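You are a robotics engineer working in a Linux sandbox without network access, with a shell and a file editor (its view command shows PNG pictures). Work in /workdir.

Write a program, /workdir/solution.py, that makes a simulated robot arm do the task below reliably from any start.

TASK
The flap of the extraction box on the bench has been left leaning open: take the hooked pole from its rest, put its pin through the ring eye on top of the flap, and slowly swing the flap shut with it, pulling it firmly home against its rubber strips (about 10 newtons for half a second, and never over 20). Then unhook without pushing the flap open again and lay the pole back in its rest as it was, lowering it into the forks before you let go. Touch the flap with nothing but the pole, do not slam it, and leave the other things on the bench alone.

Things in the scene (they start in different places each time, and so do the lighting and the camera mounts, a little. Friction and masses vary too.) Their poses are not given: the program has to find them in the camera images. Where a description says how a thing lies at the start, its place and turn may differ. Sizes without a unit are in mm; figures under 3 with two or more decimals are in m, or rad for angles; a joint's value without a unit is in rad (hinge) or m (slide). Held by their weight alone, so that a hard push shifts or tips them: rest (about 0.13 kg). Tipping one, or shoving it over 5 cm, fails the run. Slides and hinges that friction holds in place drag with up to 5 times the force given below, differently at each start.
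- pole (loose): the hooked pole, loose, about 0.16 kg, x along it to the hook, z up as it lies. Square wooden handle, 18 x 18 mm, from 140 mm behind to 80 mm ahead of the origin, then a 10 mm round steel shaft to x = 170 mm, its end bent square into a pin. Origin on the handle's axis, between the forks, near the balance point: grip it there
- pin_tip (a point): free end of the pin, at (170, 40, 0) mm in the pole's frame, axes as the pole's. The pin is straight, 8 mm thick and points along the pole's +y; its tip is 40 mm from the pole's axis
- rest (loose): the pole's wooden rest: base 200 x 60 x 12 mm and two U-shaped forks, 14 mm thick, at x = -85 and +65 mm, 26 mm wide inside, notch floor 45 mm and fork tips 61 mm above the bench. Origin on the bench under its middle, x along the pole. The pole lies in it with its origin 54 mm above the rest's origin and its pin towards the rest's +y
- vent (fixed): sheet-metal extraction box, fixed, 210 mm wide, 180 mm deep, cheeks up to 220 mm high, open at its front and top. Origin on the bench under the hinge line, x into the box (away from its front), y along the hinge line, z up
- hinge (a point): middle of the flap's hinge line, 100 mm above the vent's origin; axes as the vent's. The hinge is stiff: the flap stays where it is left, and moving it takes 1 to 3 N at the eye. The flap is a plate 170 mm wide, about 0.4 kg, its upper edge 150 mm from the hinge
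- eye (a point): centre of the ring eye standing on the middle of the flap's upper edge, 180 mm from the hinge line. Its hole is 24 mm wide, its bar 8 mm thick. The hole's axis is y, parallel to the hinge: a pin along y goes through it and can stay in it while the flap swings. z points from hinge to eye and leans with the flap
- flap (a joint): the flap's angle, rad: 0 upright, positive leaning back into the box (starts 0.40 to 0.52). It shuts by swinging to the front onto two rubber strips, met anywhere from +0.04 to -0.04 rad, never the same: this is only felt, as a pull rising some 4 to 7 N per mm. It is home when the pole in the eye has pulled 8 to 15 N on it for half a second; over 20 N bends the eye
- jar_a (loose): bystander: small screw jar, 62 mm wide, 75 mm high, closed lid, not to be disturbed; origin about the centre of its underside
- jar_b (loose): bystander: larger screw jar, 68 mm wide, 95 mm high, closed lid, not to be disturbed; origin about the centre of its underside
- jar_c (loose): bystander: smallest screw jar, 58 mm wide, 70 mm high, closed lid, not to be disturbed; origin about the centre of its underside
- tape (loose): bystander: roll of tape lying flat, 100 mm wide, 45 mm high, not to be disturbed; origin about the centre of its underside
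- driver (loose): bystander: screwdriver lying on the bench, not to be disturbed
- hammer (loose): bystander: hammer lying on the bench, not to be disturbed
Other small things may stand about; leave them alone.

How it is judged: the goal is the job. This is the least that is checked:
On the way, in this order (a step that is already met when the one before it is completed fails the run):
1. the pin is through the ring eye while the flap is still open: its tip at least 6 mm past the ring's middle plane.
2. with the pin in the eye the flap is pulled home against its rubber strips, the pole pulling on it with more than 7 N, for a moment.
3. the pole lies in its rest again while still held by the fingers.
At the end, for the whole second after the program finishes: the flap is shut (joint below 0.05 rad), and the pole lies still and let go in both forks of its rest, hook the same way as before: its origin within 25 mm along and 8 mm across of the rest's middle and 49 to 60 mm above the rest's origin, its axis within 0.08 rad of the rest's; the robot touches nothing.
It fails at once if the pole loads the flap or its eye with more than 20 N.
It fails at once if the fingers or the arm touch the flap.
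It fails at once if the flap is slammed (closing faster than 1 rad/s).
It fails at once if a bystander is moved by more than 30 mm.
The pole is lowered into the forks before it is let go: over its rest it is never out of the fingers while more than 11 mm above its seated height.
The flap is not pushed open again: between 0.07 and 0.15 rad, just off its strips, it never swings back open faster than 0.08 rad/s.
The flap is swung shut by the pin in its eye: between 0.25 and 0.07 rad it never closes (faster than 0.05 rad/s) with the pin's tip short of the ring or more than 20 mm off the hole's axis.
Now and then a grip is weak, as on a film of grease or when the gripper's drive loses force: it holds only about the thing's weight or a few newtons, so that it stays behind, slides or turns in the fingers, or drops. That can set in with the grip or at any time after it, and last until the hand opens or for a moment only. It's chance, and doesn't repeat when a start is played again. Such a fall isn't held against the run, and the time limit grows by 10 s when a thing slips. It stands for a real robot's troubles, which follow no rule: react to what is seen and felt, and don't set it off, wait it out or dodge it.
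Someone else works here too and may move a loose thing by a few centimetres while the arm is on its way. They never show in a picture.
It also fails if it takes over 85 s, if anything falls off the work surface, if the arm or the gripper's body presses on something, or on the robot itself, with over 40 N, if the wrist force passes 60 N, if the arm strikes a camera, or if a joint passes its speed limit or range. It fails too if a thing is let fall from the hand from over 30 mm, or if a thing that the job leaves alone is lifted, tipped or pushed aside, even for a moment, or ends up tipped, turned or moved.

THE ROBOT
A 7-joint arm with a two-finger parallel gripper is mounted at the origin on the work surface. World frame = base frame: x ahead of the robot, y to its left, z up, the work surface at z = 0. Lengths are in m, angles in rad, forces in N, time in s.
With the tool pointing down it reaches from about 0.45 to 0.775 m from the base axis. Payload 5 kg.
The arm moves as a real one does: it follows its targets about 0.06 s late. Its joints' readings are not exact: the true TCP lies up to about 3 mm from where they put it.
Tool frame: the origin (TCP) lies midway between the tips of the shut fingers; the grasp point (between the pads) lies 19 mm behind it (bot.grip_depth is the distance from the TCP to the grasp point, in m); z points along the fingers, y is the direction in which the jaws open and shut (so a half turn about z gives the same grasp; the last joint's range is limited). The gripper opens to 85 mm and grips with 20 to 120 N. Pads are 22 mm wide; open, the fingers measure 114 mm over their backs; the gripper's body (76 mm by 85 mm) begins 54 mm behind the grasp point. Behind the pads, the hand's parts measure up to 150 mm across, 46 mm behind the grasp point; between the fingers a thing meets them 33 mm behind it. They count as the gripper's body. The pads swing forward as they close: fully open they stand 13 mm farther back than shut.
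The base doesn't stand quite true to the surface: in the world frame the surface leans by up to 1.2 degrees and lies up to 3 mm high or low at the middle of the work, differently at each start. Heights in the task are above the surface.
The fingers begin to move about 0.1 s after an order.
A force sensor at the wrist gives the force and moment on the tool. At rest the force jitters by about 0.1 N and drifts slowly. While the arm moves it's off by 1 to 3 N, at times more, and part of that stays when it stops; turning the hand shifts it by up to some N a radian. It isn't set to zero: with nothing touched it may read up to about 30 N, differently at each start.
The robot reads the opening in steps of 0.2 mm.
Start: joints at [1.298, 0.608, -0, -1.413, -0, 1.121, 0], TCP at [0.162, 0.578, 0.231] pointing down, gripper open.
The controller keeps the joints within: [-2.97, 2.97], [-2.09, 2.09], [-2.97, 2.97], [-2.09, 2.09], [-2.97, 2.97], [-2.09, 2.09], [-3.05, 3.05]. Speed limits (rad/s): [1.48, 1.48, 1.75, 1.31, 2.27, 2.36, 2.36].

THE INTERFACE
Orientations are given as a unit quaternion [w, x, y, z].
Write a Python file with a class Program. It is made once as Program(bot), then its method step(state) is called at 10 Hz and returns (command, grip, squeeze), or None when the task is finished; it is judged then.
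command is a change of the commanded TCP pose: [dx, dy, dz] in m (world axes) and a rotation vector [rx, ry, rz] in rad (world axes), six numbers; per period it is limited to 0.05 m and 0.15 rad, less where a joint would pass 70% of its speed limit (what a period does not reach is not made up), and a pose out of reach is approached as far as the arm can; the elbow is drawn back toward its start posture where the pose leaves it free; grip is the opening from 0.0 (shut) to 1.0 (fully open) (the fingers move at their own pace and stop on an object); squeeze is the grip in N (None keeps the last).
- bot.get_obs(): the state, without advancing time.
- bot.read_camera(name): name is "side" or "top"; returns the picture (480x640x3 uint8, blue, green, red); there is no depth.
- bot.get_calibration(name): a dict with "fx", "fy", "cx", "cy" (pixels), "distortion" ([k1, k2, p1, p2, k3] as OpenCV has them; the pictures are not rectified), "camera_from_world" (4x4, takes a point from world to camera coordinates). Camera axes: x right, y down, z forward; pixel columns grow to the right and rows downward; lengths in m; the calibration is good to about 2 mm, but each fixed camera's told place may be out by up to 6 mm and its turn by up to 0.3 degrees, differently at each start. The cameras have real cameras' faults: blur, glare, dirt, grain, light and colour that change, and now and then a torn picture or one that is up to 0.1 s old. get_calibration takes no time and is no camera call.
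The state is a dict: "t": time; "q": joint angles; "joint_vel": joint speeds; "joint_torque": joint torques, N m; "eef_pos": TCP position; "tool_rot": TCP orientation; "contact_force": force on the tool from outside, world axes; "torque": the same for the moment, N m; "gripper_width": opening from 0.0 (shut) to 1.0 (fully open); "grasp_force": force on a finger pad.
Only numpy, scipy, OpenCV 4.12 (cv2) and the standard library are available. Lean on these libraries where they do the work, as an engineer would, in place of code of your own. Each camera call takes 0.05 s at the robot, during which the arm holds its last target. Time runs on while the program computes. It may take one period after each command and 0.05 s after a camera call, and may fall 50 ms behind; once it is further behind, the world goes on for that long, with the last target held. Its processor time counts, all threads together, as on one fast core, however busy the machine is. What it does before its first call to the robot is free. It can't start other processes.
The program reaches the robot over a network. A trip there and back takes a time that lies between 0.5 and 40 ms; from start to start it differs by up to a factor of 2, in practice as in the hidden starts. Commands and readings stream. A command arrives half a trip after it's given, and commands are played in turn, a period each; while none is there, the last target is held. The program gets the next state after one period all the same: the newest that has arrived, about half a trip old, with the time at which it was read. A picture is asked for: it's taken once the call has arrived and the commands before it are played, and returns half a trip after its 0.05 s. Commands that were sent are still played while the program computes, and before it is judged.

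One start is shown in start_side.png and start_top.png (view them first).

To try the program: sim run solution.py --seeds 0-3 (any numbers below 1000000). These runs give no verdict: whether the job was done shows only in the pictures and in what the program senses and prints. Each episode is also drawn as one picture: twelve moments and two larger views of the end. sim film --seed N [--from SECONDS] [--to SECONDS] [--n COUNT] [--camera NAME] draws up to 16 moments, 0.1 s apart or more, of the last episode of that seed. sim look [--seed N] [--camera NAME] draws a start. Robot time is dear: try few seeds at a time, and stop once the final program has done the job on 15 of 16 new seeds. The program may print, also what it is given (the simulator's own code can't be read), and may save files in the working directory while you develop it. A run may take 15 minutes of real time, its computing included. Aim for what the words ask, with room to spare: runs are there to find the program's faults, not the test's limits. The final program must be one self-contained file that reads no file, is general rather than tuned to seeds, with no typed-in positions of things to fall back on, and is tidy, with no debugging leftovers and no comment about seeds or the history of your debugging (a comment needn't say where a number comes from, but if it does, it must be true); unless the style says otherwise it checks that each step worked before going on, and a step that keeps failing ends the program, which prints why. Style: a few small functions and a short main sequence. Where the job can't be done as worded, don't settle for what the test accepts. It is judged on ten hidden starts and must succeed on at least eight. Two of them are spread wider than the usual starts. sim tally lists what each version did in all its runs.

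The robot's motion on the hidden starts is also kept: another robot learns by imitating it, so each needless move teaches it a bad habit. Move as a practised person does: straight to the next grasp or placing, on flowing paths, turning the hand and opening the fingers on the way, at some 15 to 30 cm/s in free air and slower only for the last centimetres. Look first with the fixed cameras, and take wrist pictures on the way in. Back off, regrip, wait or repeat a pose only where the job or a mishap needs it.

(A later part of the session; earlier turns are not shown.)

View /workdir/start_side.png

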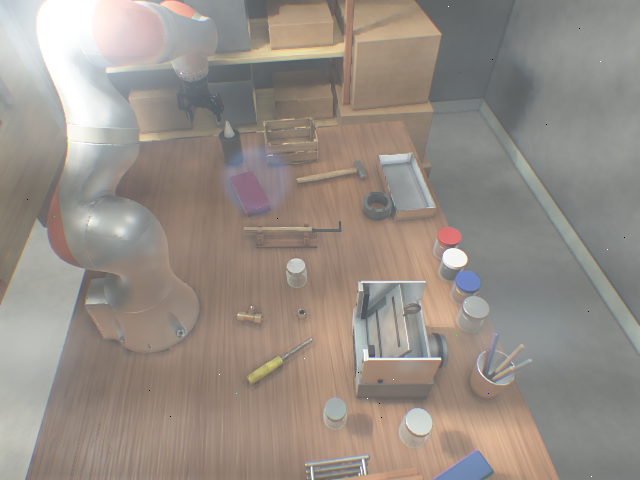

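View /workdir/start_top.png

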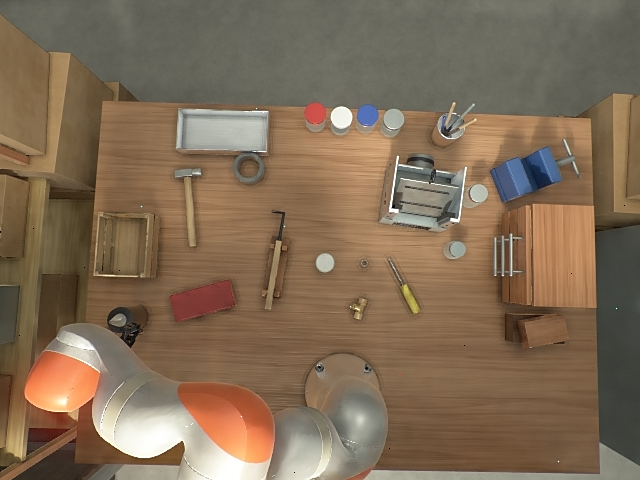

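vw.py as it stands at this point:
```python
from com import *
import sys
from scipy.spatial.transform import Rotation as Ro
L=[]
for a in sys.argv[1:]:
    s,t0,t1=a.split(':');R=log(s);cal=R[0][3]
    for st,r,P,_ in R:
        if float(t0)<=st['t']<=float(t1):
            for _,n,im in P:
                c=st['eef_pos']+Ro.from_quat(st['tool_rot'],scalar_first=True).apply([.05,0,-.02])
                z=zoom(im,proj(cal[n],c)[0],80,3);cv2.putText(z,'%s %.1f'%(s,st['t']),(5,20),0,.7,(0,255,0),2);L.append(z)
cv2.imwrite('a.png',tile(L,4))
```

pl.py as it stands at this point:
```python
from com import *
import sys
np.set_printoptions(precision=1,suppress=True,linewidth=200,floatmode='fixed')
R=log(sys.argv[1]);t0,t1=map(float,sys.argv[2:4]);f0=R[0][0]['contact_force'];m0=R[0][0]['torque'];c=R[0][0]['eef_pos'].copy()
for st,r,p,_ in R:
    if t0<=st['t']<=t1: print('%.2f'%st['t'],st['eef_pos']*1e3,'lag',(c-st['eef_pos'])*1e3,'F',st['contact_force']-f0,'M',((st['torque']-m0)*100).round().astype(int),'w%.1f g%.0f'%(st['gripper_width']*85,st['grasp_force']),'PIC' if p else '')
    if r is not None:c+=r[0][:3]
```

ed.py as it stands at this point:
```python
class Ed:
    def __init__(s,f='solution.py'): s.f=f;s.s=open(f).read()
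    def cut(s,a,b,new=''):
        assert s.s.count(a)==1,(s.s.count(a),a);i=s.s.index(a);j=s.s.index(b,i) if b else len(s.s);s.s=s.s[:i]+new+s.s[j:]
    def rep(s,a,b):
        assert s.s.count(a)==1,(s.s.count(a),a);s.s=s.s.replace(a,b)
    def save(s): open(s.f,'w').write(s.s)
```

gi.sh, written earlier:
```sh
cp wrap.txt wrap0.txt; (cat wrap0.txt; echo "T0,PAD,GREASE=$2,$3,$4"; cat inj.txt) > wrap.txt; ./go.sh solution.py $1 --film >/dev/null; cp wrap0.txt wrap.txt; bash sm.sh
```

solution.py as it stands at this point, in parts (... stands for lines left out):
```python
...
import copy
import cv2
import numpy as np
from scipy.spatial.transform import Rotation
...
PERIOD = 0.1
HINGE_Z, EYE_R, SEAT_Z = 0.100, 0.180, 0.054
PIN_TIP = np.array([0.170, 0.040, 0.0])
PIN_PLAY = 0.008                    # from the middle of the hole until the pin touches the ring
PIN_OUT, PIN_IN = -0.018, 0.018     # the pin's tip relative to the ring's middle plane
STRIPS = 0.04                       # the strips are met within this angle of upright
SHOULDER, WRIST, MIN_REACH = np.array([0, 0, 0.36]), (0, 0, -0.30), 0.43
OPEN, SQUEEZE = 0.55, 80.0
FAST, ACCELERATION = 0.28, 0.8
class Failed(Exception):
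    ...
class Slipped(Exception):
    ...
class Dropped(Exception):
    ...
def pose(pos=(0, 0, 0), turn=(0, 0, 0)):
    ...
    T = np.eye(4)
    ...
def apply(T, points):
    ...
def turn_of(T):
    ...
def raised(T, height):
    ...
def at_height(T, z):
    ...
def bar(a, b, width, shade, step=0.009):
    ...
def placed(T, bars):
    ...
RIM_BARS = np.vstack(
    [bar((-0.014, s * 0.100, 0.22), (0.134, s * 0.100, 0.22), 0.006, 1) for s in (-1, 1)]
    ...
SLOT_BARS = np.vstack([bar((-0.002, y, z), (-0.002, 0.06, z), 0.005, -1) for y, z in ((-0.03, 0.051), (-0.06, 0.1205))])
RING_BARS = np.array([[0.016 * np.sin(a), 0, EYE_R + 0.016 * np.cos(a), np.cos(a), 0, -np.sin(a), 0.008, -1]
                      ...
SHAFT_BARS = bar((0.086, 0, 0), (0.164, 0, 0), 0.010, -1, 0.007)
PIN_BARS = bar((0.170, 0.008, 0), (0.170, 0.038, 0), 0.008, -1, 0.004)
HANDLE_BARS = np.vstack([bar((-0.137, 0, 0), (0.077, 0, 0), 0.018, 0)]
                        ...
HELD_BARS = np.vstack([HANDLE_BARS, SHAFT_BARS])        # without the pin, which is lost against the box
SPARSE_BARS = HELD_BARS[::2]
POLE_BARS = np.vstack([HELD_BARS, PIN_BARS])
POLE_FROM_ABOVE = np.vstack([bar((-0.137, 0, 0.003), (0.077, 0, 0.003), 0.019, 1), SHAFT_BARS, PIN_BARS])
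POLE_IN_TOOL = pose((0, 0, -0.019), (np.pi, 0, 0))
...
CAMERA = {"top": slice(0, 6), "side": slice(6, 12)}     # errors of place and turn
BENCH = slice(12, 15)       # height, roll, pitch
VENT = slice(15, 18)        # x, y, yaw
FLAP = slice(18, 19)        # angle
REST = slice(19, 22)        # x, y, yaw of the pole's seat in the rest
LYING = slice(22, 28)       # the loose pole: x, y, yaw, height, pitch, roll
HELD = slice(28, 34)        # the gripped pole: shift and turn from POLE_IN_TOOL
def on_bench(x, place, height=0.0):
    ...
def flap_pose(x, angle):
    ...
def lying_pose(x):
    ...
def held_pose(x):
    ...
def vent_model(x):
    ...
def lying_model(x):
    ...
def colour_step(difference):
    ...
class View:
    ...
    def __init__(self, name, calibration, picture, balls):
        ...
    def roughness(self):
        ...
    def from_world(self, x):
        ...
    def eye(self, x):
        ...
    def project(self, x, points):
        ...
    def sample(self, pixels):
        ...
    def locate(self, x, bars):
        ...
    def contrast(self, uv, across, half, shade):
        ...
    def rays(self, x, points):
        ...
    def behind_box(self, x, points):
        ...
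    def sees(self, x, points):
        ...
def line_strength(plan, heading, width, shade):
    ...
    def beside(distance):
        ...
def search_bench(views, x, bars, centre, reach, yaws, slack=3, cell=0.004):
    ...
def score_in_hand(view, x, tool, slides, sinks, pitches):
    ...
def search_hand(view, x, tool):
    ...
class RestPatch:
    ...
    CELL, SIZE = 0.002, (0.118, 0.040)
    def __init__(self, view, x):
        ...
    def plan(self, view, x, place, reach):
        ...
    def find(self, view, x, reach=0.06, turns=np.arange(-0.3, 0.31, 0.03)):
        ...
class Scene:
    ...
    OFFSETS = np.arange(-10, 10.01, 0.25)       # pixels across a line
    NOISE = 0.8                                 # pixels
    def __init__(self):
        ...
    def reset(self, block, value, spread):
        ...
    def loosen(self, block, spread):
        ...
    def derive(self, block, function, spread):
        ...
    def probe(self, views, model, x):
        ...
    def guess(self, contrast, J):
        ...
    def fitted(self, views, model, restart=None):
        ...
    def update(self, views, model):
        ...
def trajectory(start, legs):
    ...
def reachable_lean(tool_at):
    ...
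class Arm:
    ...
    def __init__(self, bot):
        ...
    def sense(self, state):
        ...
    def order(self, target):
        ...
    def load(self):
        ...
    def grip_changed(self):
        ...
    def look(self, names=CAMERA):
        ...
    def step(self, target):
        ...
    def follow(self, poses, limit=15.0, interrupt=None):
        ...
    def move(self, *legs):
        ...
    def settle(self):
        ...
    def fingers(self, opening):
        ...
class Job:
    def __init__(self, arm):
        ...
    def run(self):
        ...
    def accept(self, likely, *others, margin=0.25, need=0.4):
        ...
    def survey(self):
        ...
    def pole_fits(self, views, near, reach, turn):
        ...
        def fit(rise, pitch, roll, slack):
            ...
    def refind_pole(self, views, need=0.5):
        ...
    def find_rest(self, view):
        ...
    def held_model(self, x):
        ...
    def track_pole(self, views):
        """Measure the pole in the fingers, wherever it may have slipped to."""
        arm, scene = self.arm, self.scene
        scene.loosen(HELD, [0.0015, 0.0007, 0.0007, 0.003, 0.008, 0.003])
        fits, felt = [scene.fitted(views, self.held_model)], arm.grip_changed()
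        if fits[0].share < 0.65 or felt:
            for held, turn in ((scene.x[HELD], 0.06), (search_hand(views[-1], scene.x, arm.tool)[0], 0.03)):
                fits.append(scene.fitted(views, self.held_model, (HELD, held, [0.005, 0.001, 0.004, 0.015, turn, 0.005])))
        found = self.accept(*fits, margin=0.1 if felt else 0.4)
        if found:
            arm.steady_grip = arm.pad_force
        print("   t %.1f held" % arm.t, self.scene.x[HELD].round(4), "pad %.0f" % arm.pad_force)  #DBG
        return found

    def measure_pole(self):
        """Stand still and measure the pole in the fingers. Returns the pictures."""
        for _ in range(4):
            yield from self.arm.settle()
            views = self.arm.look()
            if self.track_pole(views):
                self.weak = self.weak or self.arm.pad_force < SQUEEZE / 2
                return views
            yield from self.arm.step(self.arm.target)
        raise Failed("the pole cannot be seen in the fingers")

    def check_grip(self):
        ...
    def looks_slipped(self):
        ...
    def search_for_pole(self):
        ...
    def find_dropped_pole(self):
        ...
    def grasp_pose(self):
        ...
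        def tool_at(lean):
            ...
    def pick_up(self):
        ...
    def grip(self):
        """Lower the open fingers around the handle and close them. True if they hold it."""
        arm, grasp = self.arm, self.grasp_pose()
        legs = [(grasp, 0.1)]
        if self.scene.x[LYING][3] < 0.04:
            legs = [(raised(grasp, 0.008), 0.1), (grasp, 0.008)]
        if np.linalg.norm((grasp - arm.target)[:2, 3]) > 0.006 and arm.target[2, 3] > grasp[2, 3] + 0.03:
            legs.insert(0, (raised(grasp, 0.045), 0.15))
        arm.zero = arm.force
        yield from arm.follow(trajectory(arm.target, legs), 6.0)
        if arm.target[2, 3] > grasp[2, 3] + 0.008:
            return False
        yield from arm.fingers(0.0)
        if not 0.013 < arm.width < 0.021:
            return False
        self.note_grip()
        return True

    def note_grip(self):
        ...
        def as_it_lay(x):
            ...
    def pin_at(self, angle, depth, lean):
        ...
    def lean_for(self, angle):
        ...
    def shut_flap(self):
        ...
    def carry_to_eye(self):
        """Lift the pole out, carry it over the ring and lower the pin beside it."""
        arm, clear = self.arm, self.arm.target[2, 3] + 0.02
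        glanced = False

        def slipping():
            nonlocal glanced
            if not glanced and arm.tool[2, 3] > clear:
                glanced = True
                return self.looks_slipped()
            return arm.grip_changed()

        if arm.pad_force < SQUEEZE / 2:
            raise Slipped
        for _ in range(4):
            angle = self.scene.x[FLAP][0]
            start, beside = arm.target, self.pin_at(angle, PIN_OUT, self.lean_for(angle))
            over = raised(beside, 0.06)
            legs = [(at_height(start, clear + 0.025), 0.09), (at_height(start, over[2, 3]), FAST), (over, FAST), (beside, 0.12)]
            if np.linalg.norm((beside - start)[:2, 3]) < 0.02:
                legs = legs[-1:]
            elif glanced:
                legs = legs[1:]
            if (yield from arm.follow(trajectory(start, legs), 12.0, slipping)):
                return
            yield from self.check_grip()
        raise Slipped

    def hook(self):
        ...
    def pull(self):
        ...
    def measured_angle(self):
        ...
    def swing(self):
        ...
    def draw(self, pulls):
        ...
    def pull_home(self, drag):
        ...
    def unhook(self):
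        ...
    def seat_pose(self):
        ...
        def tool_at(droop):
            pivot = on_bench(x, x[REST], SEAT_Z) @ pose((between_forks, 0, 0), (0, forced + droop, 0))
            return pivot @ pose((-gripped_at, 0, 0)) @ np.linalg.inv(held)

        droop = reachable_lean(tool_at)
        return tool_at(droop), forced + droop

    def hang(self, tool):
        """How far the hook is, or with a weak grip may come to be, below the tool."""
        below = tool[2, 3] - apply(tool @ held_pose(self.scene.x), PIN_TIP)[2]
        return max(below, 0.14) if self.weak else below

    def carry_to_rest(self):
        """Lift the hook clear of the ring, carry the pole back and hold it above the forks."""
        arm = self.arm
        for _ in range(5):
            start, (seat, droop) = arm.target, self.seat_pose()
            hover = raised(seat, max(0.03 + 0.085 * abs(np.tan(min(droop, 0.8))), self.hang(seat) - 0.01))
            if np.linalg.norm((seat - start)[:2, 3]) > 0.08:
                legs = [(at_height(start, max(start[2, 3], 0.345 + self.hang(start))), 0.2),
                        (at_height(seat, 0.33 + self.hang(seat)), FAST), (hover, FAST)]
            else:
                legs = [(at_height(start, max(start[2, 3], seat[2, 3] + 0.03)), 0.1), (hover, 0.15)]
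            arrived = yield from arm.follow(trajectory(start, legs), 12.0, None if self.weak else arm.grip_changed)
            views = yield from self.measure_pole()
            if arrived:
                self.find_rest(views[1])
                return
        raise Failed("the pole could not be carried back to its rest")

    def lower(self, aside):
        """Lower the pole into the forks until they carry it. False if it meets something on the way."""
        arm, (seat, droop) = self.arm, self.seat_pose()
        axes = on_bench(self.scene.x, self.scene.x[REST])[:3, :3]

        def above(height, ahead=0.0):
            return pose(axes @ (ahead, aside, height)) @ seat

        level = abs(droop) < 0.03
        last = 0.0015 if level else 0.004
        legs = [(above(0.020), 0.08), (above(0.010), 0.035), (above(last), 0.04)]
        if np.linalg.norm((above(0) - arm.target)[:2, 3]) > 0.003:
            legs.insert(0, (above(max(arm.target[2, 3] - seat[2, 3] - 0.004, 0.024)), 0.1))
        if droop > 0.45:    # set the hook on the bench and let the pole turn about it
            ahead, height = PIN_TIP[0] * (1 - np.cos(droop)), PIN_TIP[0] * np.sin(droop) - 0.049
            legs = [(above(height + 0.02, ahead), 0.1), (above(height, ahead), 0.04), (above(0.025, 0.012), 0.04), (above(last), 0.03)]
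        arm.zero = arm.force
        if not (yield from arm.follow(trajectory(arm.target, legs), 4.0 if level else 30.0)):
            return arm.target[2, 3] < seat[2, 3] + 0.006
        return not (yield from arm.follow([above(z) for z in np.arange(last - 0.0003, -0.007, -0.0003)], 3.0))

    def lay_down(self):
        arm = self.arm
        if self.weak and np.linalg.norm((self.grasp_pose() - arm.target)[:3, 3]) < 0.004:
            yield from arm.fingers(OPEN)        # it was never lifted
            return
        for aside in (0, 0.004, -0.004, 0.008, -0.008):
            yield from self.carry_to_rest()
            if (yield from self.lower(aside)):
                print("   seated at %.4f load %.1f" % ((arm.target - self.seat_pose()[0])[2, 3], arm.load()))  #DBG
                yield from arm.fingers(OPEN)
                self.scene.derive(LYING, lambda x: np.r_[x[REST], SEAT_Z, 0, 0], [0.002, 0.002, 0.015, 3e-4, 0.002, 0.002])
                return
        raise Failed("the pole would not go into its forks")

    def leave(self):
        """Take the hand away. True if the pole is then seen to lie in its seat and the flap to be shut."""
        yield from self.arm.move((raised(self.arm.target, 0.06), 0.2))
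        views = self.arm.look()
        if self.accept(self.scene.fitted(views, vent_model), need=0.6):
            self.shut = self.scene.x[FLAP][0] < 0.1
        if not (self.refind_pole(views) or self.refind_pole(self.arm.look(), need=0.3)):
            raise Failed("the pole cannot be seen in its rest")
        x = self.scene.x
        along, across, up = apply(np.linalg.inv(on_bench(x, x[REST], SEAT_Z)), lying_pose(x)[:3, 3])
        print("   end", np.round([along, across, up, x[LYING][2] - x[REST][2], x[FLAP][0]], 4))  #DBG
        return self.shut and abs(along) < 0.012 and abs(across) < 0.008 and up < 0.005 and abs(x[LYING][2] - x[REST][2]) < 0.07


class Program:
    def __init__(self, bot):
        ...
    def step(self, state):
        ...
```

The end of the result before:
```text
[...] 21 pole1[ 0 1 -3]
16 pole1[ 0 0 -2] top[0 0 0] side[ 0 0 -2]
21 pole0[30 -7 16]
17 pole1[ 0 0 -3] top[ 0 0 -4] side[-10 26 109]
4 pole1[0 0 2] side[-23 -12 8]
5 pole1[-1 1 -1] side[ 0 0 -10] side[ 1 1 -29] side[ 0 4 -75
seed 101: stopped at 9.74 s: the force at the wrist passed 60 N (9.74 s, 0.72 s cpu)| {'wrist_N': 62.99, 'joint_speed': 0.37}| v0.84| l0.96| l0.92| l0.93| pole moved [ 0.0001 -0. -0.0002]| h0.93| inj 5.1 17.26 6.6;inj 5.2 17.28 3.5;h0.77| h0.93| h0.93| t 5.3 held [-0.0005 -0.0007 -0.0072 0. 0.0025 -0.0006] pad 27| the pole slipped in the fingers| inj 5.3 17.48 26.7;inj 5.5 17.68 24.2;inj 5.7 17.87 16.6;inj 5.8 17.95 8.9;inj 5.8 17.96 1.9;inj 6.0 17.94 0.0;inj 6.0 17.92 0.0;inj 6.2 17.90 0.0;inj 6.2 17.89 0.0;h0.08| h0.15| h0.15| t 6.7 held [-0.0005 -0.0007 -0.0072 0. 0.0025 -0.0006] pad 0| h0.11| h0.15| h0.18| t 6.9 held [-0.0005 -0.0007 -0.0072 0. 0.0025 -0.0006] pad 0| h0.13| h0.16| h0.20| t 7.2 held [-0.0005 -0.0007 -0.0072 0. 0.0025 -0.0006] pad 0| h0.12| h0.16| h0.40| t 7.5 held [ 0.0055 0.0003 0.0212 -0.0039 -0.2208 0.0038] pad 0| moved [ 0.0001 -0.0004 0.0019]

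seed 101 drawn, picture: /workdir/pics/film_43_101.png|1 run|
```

```bash
cd /workdir; python3 vw.py 101:5:7.6; python3 pl.py 101 4.8 10 | cut -c1-120
```

View /workdir/a.png

```text
5.07 [412.0 203.2  31.0] lag [ 0.1 -0.0  3.3] F [ 0.7  0.3 -1.8] M [27  7 30] w17.7 g7 
5.17 [412.0 203.1  34.8] lag [0.0 0.0 3.9] F [ 0.6  0.0 -0.5] M [29 10 28] w17.9 g3 
5.27 [412.1 203.1  38.5] lag [-0.1 -0.0  0.2] F [ 0.6 -0.2 -0.0] M [24 12 28] w17.3 g27 PIC
5.55 [411.9 203.1  39.3] lag [0.1 0.0 3.4] F [ 0.7 -1.0 -2.8] M [22 14 27] w17.4 g24 
5.65 [411.9 203.1  44.0] lag [0.2 0.1 8.6] F [ 0.5 -0.0 -3.3] M [23 13 29] w17.6 g17 
5.75 [412.0 203.1  53.9] lag [ 0.1  0.1 10.0] F [ 1.0  1.0 -2.5] M [24 15 29] w17.7 g9 
5.85 [412.0 203.2  65.6] lag [ 0.1  0.2 11.4] F [ 0.9  0.4 -2.3] M [23 12 31] w17.9 g2 
5.95 [412.1 203.5  78.8] lag [ 0.1  0.3 12.8] F [-1.3 -1.0 -0.1] M [23  8 28] w17.9 g0 
6.05 [412.2 203.9  93.4] lag [ 0.0  0.3 13.1] F [-0.4  0.5  0.3] M [25  9 27] w17.9 g0 
6.15 [412.3 204.4 108.4] lag [ 0.0  0.3 13.1] F [-0.1 -0.1  1.4] M [24  9 29] w17.9 g0 
6.25 [412.3 204.8 123.3] lag [ 0.0  0.3 13.1] F [-0.2  1.0 -0.2] M [25  8 27] w17.9 g0 
6.35 [412.4 205.3 138.3] lag [ 0.0  0.3 13.1] F [0.4 0.3 0.5] M [23  9 29] w17.9 g0 
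6.45 [412.5 205.7 152.7] lag [-0.1  0.2 10.4] F [ 1.4 -1.1  0.5] M [25  8 27] w17.9 g0 
6.55 [412.6 206.0 163.4] lag [-0.2  0.0  3.8] F [0.7 0.3 2.2] M [24  7 31] w17.9 g0 
6.65 [412.6 206.1 167.2] lag [-0.1 -0.1  0.0] F [0.5 0.1 1.5] M [24  7 29] w17.9 g0 PIC
6.93 [412.4 206.1 167.2] lag [ 0.0 -0.0  0.0] F [0.7 0.2 0.2] M [23  8 29] w17.9 g0 PIC
7.22 [412.4 206.1 167.2] lag [ 0.0 -0.0  0.0] F [0.3 0.2 0.1] M [22  8 29] w17.7 g0 PIC
7.50 [412.5 206.1 167.2] lag [-0.0  0.0  0.0] F [ 0.2  0.3 -0.0] M [23  8 28] w17.7 g0 PIC
7.87 [412.2 206.1 167.2] lag [-0.8 -0.2 -0.2] F [ 0.2  0.2 -0.1] M [23  9 30] w17.7 g0 
7.97 [410.9 205.9 166.9] lag [-2.2 -0.3 -0.5] F [-1.0  0.8 -0.5] M [24  9 28] w17.7 g0 
8.07 [408.3 205.5 166.2] lag [-2.4 -0.3 -0.7] F [0.4 0.3 0.0] M [22 -1 26] w17.7 g0 
8.17 [405.7 205.2 165.1] lag [-2.3 -0.3 -1.8] F [1.0 0.0 0.6] M [18 -5 28] w17.7 g0 
8.27 [403.2 204.8 162.8] lag [-2.1 -0.3 -3.3] F [ 0.9  0.2 -0.2] M [ 16 -10  27] w17.7 g0 
8.37 [400.9 204.5 158.7] lag [-1.8 -0.3 -4.8] F [ 1.8 -0.1 -0.0] M [ 15 -16  25] w17.7 g0 
8.47 [399.2 204.2 153.0] lag [-1.3 -0.2 -6.1] F [ 0.5  0.3 -0.0] M [ 12 -22  25] w17.7 g0 
8.57 [397.9 204.0 145.9] lag [-0.8 -0.2 -6.8] F [0.2 0.4 0.6] M [ 10 -23  26] w17.6 g0 
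8.67 [397.1 203.8 138.1] lag [-0.4 -0.1 -6.9] F [ 0.4  0.1 -0.5] M [ 10 -24  22] w17.6 g0 
8.77 [396.8 203.7 130.2] lag [-0.1 -0.1 -6.9] F [ 0.0 -0.2  0.5] M [  9 -24  26] w17.6 g0 
8.87 [396.8 203.6 122.4] lag [ 0.0 -0.0 -6.9] F [ 0.6 -0.4 -0.1] M [ 10 -25  24] w17.6 g0 
8.97 [396.9 203.6 114.5] lag [ 0.1 -0.0 -6.9] F [ 0.9 -0.1  0.1] M [  9 -26  25] w17.6 g0 
9.07 [397.0 203.5 106.6] lag [ 0.1 -0.1 -6.9] F [0.6 0.1 0.5] M [  9 -24  24] w17.6 g0 
9.17 [397.2 203.4  98.7] lag [ 0.1 -0.1 -6.9] F [ 0.6 -0.1 -0.2] M [ 10 -26  23] w17.6 g0 
9.27 [397.3 203.4  90.9] lag [ 0.1 -0.0 -6.9] F [ 0.2 -0.3 -0.4] M [  9 -24  24] w17.6 g0 
9.37 [397.4 203.3  83.0] lag [ 0.1 -0.0 -6.8] F [ 0.1  0.5 -0.8] M [  8 -25  26] w17.4 g0 
9.47 [397.5 203.2  75.2] lag [ 0.1 -0.1 -6.9] F [-0.0 -0.1  0.5] M [  9 -24  24] w17.4 g0 
9.57 [397.7 203.2  67.3] lag [ 0.1 -0.1 -6.9] F [ 0.2 -0.1  0.7] M [  9 -26  24] w17.4 g0 
9.67 [397.8 203.1  59.5] lag [ 0.1 -0.1 -6.9] F [0.1 0.4 0.2] M [  9 -25  25] w17.4 g0
```

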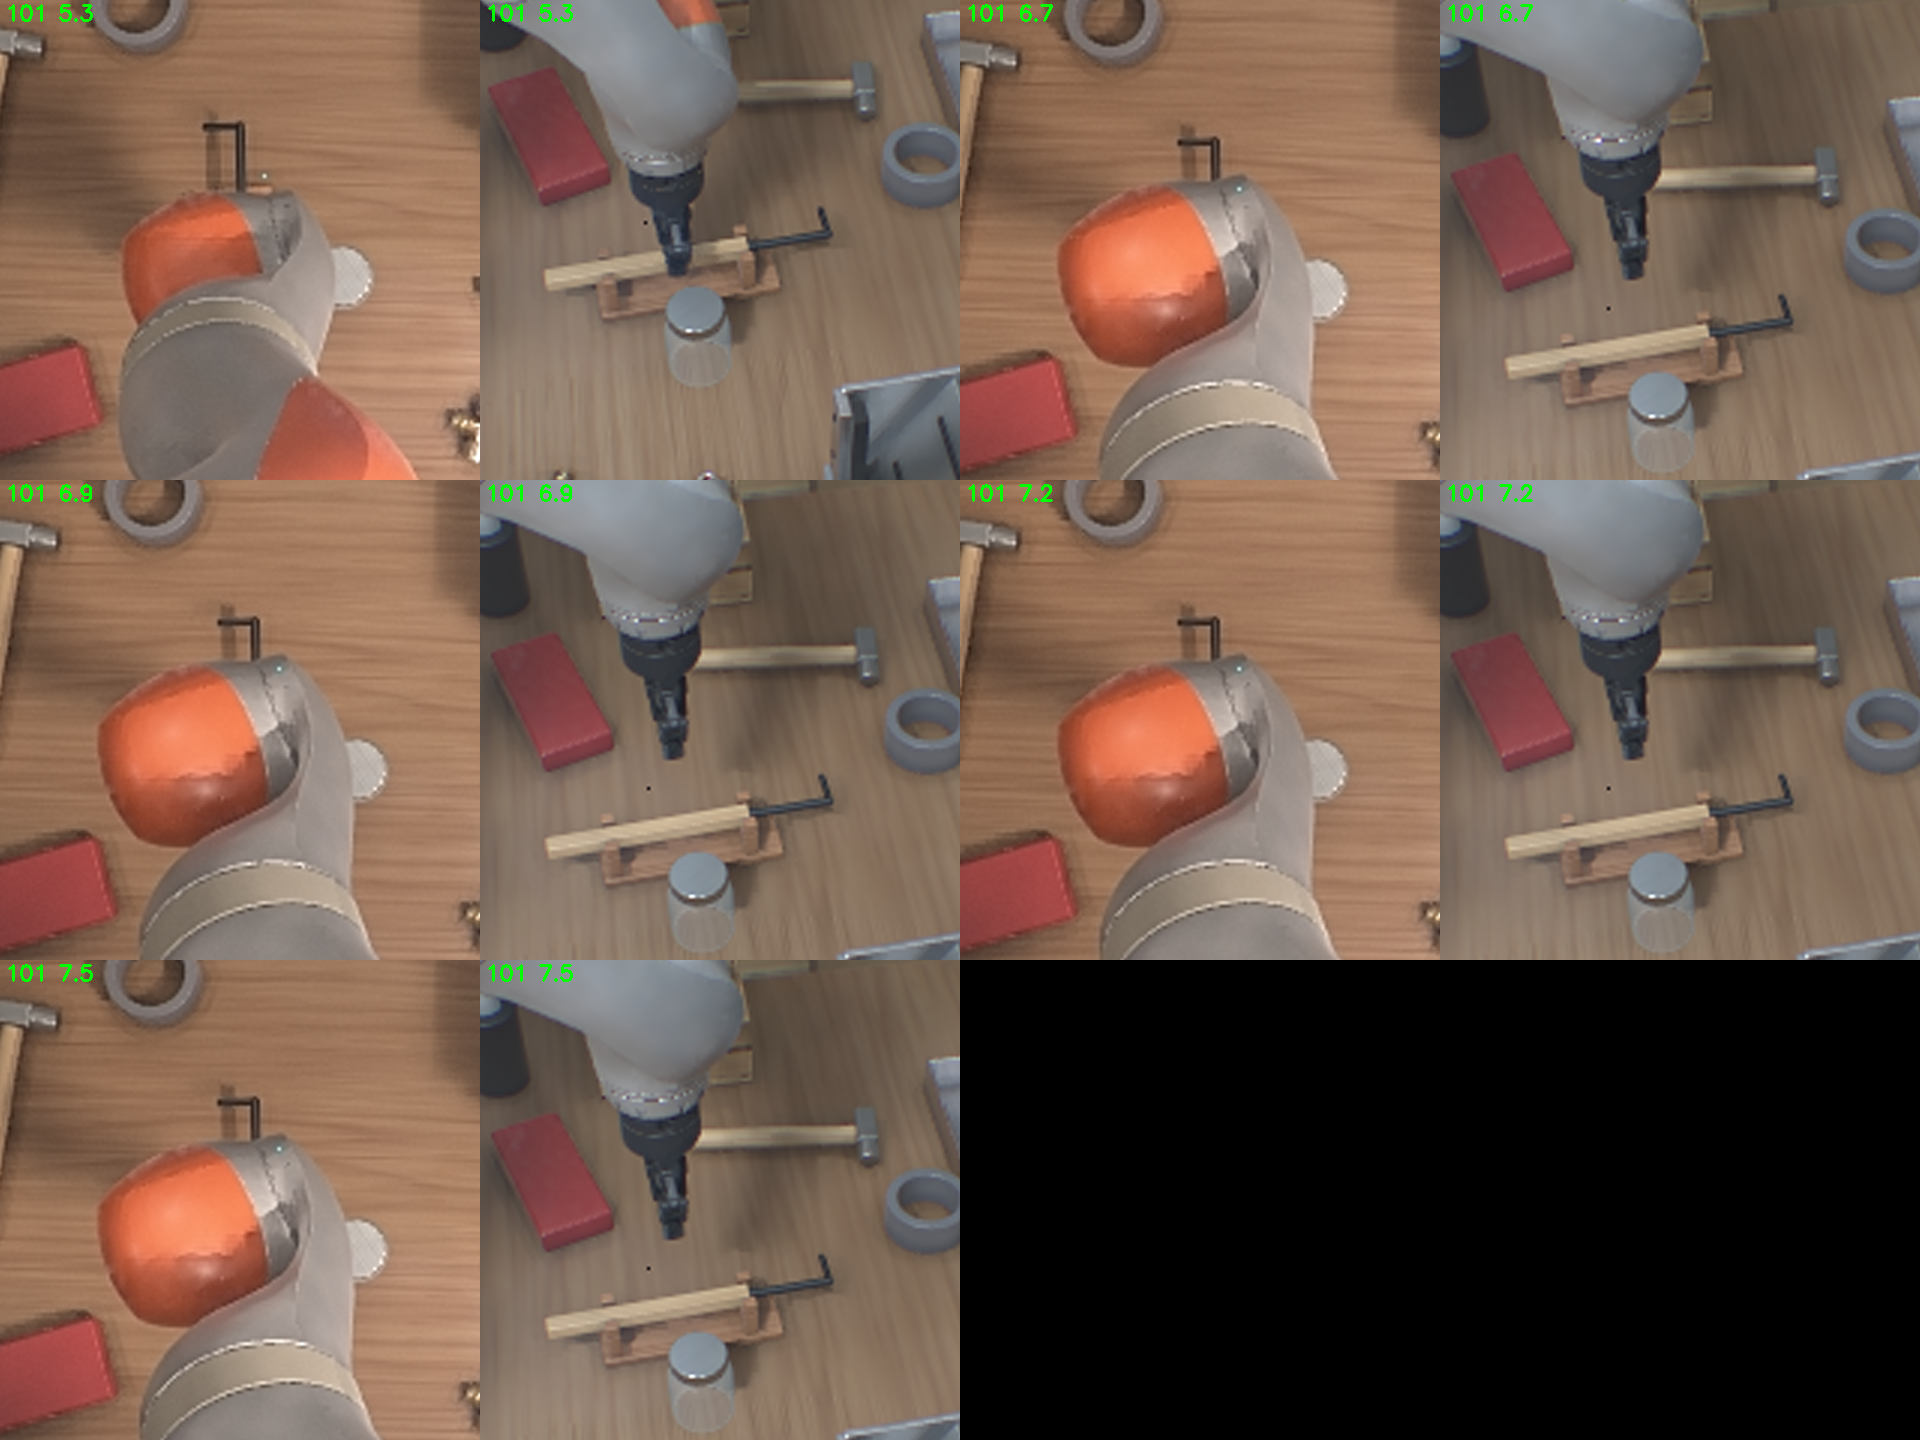

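```bash
cd /workdir; python3 - <<'E'
from ed import Ed
e=Ed()
e.rep('''                fits.append(scene.fitted(views, self.held_model, (HELD, held, [0.005, 0.001, 0.004, 0.015, turn, 0.005])))
''','''                slipped = scene.fitted(views, self.held_model, (HELD, held, [0.005, 0.001, 0.004, 0.015, turn, 0.005]))
                fits += [slipped] if slipped.share > 0.55 else []
''')
e.rep('''            yield from self.arm.step(self.arm.target)
        raise Failed("the pole cannot''','''            if self.arm.pad_force < 0.5:
                raise Dropped
            yield from self.arm.step(self.arm.target)
        raise Failed("the pole cannot''')
e.cut('    def hang(','    def lower(','''    def hang(self, tool):
        """How far the hook is below the tool."""
        return tool[2, 3] - apply(tool @ held_pose(self.scene.x), PIN_TIP)[2]

    def carry_to_rest(self):
        """Lift the hook clear of the ring, carry the pole back, and hold and measure it above the forks."""
        arm = self.arm
        for _ in range(5):
            start, (seat, droop) = arm.target, self.seat_pose()
            hover = raised(seat, max(0.03 + 0.085 * abs(np.tan(min(droop, 0.8))), self.hang(seat) - 0.01))
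            if np.linalg.norm((seat - start)[:2, 3]) > 0.08:
                sag = 0.14 if self.weak else -1     # as far as the hook may yet sink
                legs = [(at_height(start, max(start[2, 3], 0.345 + max(self.hang(start), sag))), 0.2),
                        (at_height(seat, 0.33 + max(self.hang(seat), sag)), FAST),
                        (at_height(hover, max(hover[2, 3], 0.03 + sag)), FAST)]
            elif self.weak and start[2, 3] < hover[2, 3] and np.linalg.norm((seat - start)[:2, 3]) < 0.02:
                legs = []       # hardly lifted: it can go straight back
            else:
                legs = [(at_height(start, max(start[2, 3], seat[2, 3] + 0.03)), 0.1), (hover, 0.15)]
            arrived = yield from arm.follow(trajectory(start, legs), 12.0, None if self.weak else arm.grip_changed)
            views = yield from self.measure_pole()
            if arrived:
                self.find_rest(views[1])
                return
        raise Failed("the pole could not be carried back to its rest")

''')
e.cut('        legs = [(above(0.020), 0.08)','        arm.zero = arm.force\n        if not (yield from arm.follow(trajectory(arm.target, legs), 4.0','''        height = arm.target[2, 3] - seat[2, 3]
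        way = [(0.020, 0, 0.08), (0.010, 0, 0.035)]
        if droop > 0.45:    # set the hook on the bench and let the pole turn about it
            ahead, touch = PIN_TIP[0] * (1 - np.cos(droop)), PIN_TIP[0] * np.sin(droop) - 0.049
            way = [(touch + 0.015, ahead, 0.1), (touch, ahead, 0.04), (0.025, 0.012, 0.04)]
        elif np.linalg.norm((above(0) - arm.target)[:2, 3]) > 0.003 and height > 0.025:
            way.insert(0, (height - 0.004, 0, 0.1))
        legs = [(above(z, ahead), speed) for z, ahead, speed in way if z < height] + [(above(last), 0.035)]
''')
e.cut('    def lay_down(','    def leave(','''    def in_forks(self):
        x = self.scene.x
        pole = np.linalg.inv(on_bench(x, x[REST], SEAT_Z)) @ self.arm.tool @ held_pose(x)
        return np.abs(pole[1:3, 3]).max() < 0.004 and np.linalg.norm(turn_of(pole)) < 0.06

    def lay_down(self):
        """Put the pole into its forks, feeling a little to either side if need be, and let go."""
        for aside in (0, 0.004, -0.004, 0.008, -0.008):
            if self.weak and self.in_forks():
                break
            yield from self.carry_to_rest()
            if (yield from self.lower(aside)):
                break
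        else:
            raise Failed("the pole would not go into its forks")
        print("   seated at %.4f load %.1f" % ((self.arm.target - self.seat_pose()[0])[2, 3], self.arm.load()))  #DBG
        yield from self.arm.fingers(OPEN)
        self.scene.derive(LYING, lambda x: np.r_[x[REST], SEAT_Z, 0, 0], [0.002, 0.002, 0.015, 0.0003, 0.002, 0.002])

''')
e.rep('''        if arm.pad_force < SQUEEZE / 2:
            raise Slipped
        for _''','''        if arm.pad_force < SQUEEZE / 2:
            raise Slipped
        for _''')
e.save()
E
cat > inj.txt <<'E'

_P2=Program
class Program(_P2):
    """test only: loosen the fingers from T0 (s after the first grip) until the hand opens"""
    t_grip=None;done=False;w=0.0176;n=0;k=0
    def step(s,st):
        g=st['grasp_force']
        if s.t_grip is None and g>60: s.t_grip=st['t']
        on=s.t_grip is not None and not s.done and st['t']>s.t_grip+T0
        if on and GREASE and st['gripper_width']>.1:
            st=dict(st,grasp_force=78.0)
        r=_P2.step(s,st)
        if r is None: return r
        if on and r[1]>0.3: s.done=True;on=False
        if on:
            s.k+=1
            if s.k>3: s.w+=np.clip((g-PAD)*5e-6,-3e-5,5e-5) if PAD else 0.004*(s.w<0.019)
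            if s.k%5==0: print('inj%.0f:%.1f'%(st['t'],g),end=';')
            s.n=s.n+1 if g<.05 else 0
            if s.n>3: s.done=True
            r=(r[0],s.w/.085,r[2])
        return r
E
bash gi.sh 101 0 3 0; bash gi.sh 102 1.0 3 1;  bash gi.sh 103 4.0 3 1
```

```text
seed 101: ran (29.95 s, 0.58 s cpu)| {'wrist_N': 15.4, 'joint_speed': 0.4}| v0.84| l0.96| l0.93| l0.93| pole moved [ 0.0001 -0. -0.0002]| h0.93| h0.98| h0.98| h0.98| t 5.3 held [-0.0006 -0.0006 -0.0003 -0. -0.0005 0.0001] pad 15| the pole slipped in the fingers| h0.98| t 5.3 held [-0.0008 -0.0005 -0.0004 -0. -0.0005 -0.0002] pad 15| moved [-0. -0.0002 0.0024]| inj5:14.8;inj6:5.2;inj7:3.1;inj7:4.1; seated at -0.0003 load 6.4| l0.96| l0.96| pole moved [ 0.0005 -0.0003 -0.0013]| h0.94| h0.42| h0.95| h0.96| t 8.8 held [-0.0006 -0.0006 -0.0008 -0.0003 0.0894 -0.0007] pad 52| glance 0.80 0.79 [-0.006 -0.001 0.001 0. 0.2 0. ]| h0.39| h0.98| h0.98| t 9.7 held [-0.0027 -0.0008 -0.001 -0.0006 0.1845 -0.0007] pad 80| h0.89| t 13.2 held [-0.0015 -0.0005 -0.0017 -0.0006 0.1872 -0.0007] pad 81| v0.84| correction [-0.0011 -0.0005 0.0004] 0.514| glance 0.70 0.63 [-0.006 -0.001 -0.003 0. 0.17 0. ]| glance 0.73 0.73 [ 0. -0.001 -0. 0. 0.2 0. ]| drag 5.8| moved [ 0. 0. -0.]| home at -0.021 pull 10.7 t 22.0| h0.95| t 26.3 held [-0.0013 -0.0012 -0.0025 -0.001 0.1843 -0.0016] pad 81| moved [-0. 0.0001 -0.0023]| seated at 0.0042 load 18.4| v0.81| l0.95| l0.95| end [ 0.0004 0.0006 -0. -0.0031 -0.0053]

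seed 101 drawn, picture: /workdir/pics/film_44_101.png|1 run|
seed 102: ran (39.23 s, 0.94 s cpu)| {'wrist_N': 20.82, 'joint_speed': 0.43}| v0.90| l0.96| l0.96| l0.96| pole moved [-0. 0.0001 -0.0003]| h0.95| glance 0.85 0.86 [ 0. -0.001 0.004 -0. -0.01 -0. ]| inj6:15.3;inj6:5.6;inj7:2.9;inj7:3.2;inj8:3.0;inj8:3.0;h0.13| h0.28| h0.89| t 8.5 held [-2.000e-04 -6.000e-04 -5.200e-03 -8.700e-03 1.104e+00 -1.700e-03] pad 78| the pole slipped in the fingers| inj9:3.0;inj10:3.0;inj10:3.0;inj11:3.0;inj11:3.0;inj12:3.0;inj12:3.0;inj13:3.0;inj13:2.9;h0.60| h0.78| h0.78| t 13.3 held [-1.1000e-03 -6.0000e-04 -4.9000e-03 -6.4000e-03 1.0561e+00 -1.2000e-03] pad 78| moved [ 0. -0.0007 0.0021]| inj14:2.7;inj14:2.7;inj15:2.7;inj15:2.7;inj16:2.5;inj16:2.6;inj17:2.8;inj17:2.9;inj18:2.9;inj18:4.4; seated at 0.0041 load 5.5| l0.95| l0.94| pole moved [ 0.003 -0.0008 -0.0044]| h0.94| glance 0.86 0.87 [ 0. -0.001 0.004 -0. -0.01 -0. ]| h0.78| t 23.5 held [-0.0003 -0.0002 -0.0003 0. 0.0001 -0.0001] pad 78| v0.88| correction [-0.0006 -0.0011 -0.0004] 0.514| glance 0.66 0.68 [ 0. -0. 0.004 -0. -0.04 -0. ]| glance 0.75 0.76 [-0.003 -0. 0. 0. 0.02 0. ]| drag 6.2| moved [-0.0026 -0.0006 0.0021]| home at 0.011 pull 10.5 t 30.7| h0.91| t 35.1 held [-0.0009 -0.0007 -0.0005 -0. -0.0016 -0.0013] pad 79| moved [ 0.0003 -0.0001 -0.0023]| seated at 0.0000 load 17.9| v0.79| l0.93| l0.93| end [ 0.0003 -0.0008 -0. 0.0012 0.0228]

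seed 102 drawn, picture: /workdir/pics/film_45_102.png|1 run|
seed 103: ran (35.09 s, 2.28 s cpu)| {'wrist_N': 13.86, 'joint_speed': 0.54}| v0.89| l0.92| l0.88| l0.89| pole moved [ 0.0009 0.0001 -0.0004]| h0.89| glance 0.62 0.61 [-0.003 0.002 0.004 -0. -0.01 -0. ]| h0.84| t 8.0 held [-0.0011 0.0024 0.0003 0. 0.0011 0.0014] pad 78| v0.86| correction [ 0.001 -0.0006 -0.0003] 0.49| inj9:13.5;inj10:5.4; glance 0.57 0.54 [ 0.009 0.002 -0. 0. 0.02 0. ]| inj10:3.6;inj11:3.4;inj11:3.3; glance 0.60 0.64 [-0.003 0.002 0. 0. 0.02 0. ]| drag 2.9| inj12:3.1;inj12:3.2;inj13:3.3;inj13:3.0;inj14:2.8;inj14:2.7;inj15:2.6;inj15:2.6;inj16:2.7;inj16:2.5;inj17:2.7;inj17:2.8;inj18:2.8;inj18:2.9;inj19:2.9;h0.40| h0.82| h0.81| t 19.3 held [ 0.0123 0.0021 -0.0018 0.0002 -0.0394 0.001 ] pad 78| inj19:2.9;inj20:4.5; drag 2.9| moved [-0.0002 0.0033 -0.0012]| inj21:3.8;inj22:3.3;inj22:3.2;inj22:3.0;inj23:2.9;inj24:2.8;inj24:2.8;inj24:2.7;inj25:2.6;inj26:2.6;inj26:2.6;inj26:2.6;h0.53| h0.81| h0.80| t 26.6 held [ 0.0285 0.0018 -0.0023 0.0004 -0.0753 -0.001 ] pad 78| the pole slipped in the fingers| inj27:1.3;inj28:0.0;inj28:0.0;the pole fell out of the fingers| l0.47| l0.47| l0.42| moved [-0.0001 -0.0001 0.0016]| l0.20| l0.23| l0.21| l0.79| l0.80| l0.81| l0.81| l0.84| found [ 2.560e-01 -1.480e-01 -3.109e+00 9.000e-03 1.000e-03 3.142e+00]| stopped: the fallen pole has rolled over, and the hand cannot turn it back

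seed 103 drawn, picture: /workdir/pics/film_46_103.png|1 run|
```

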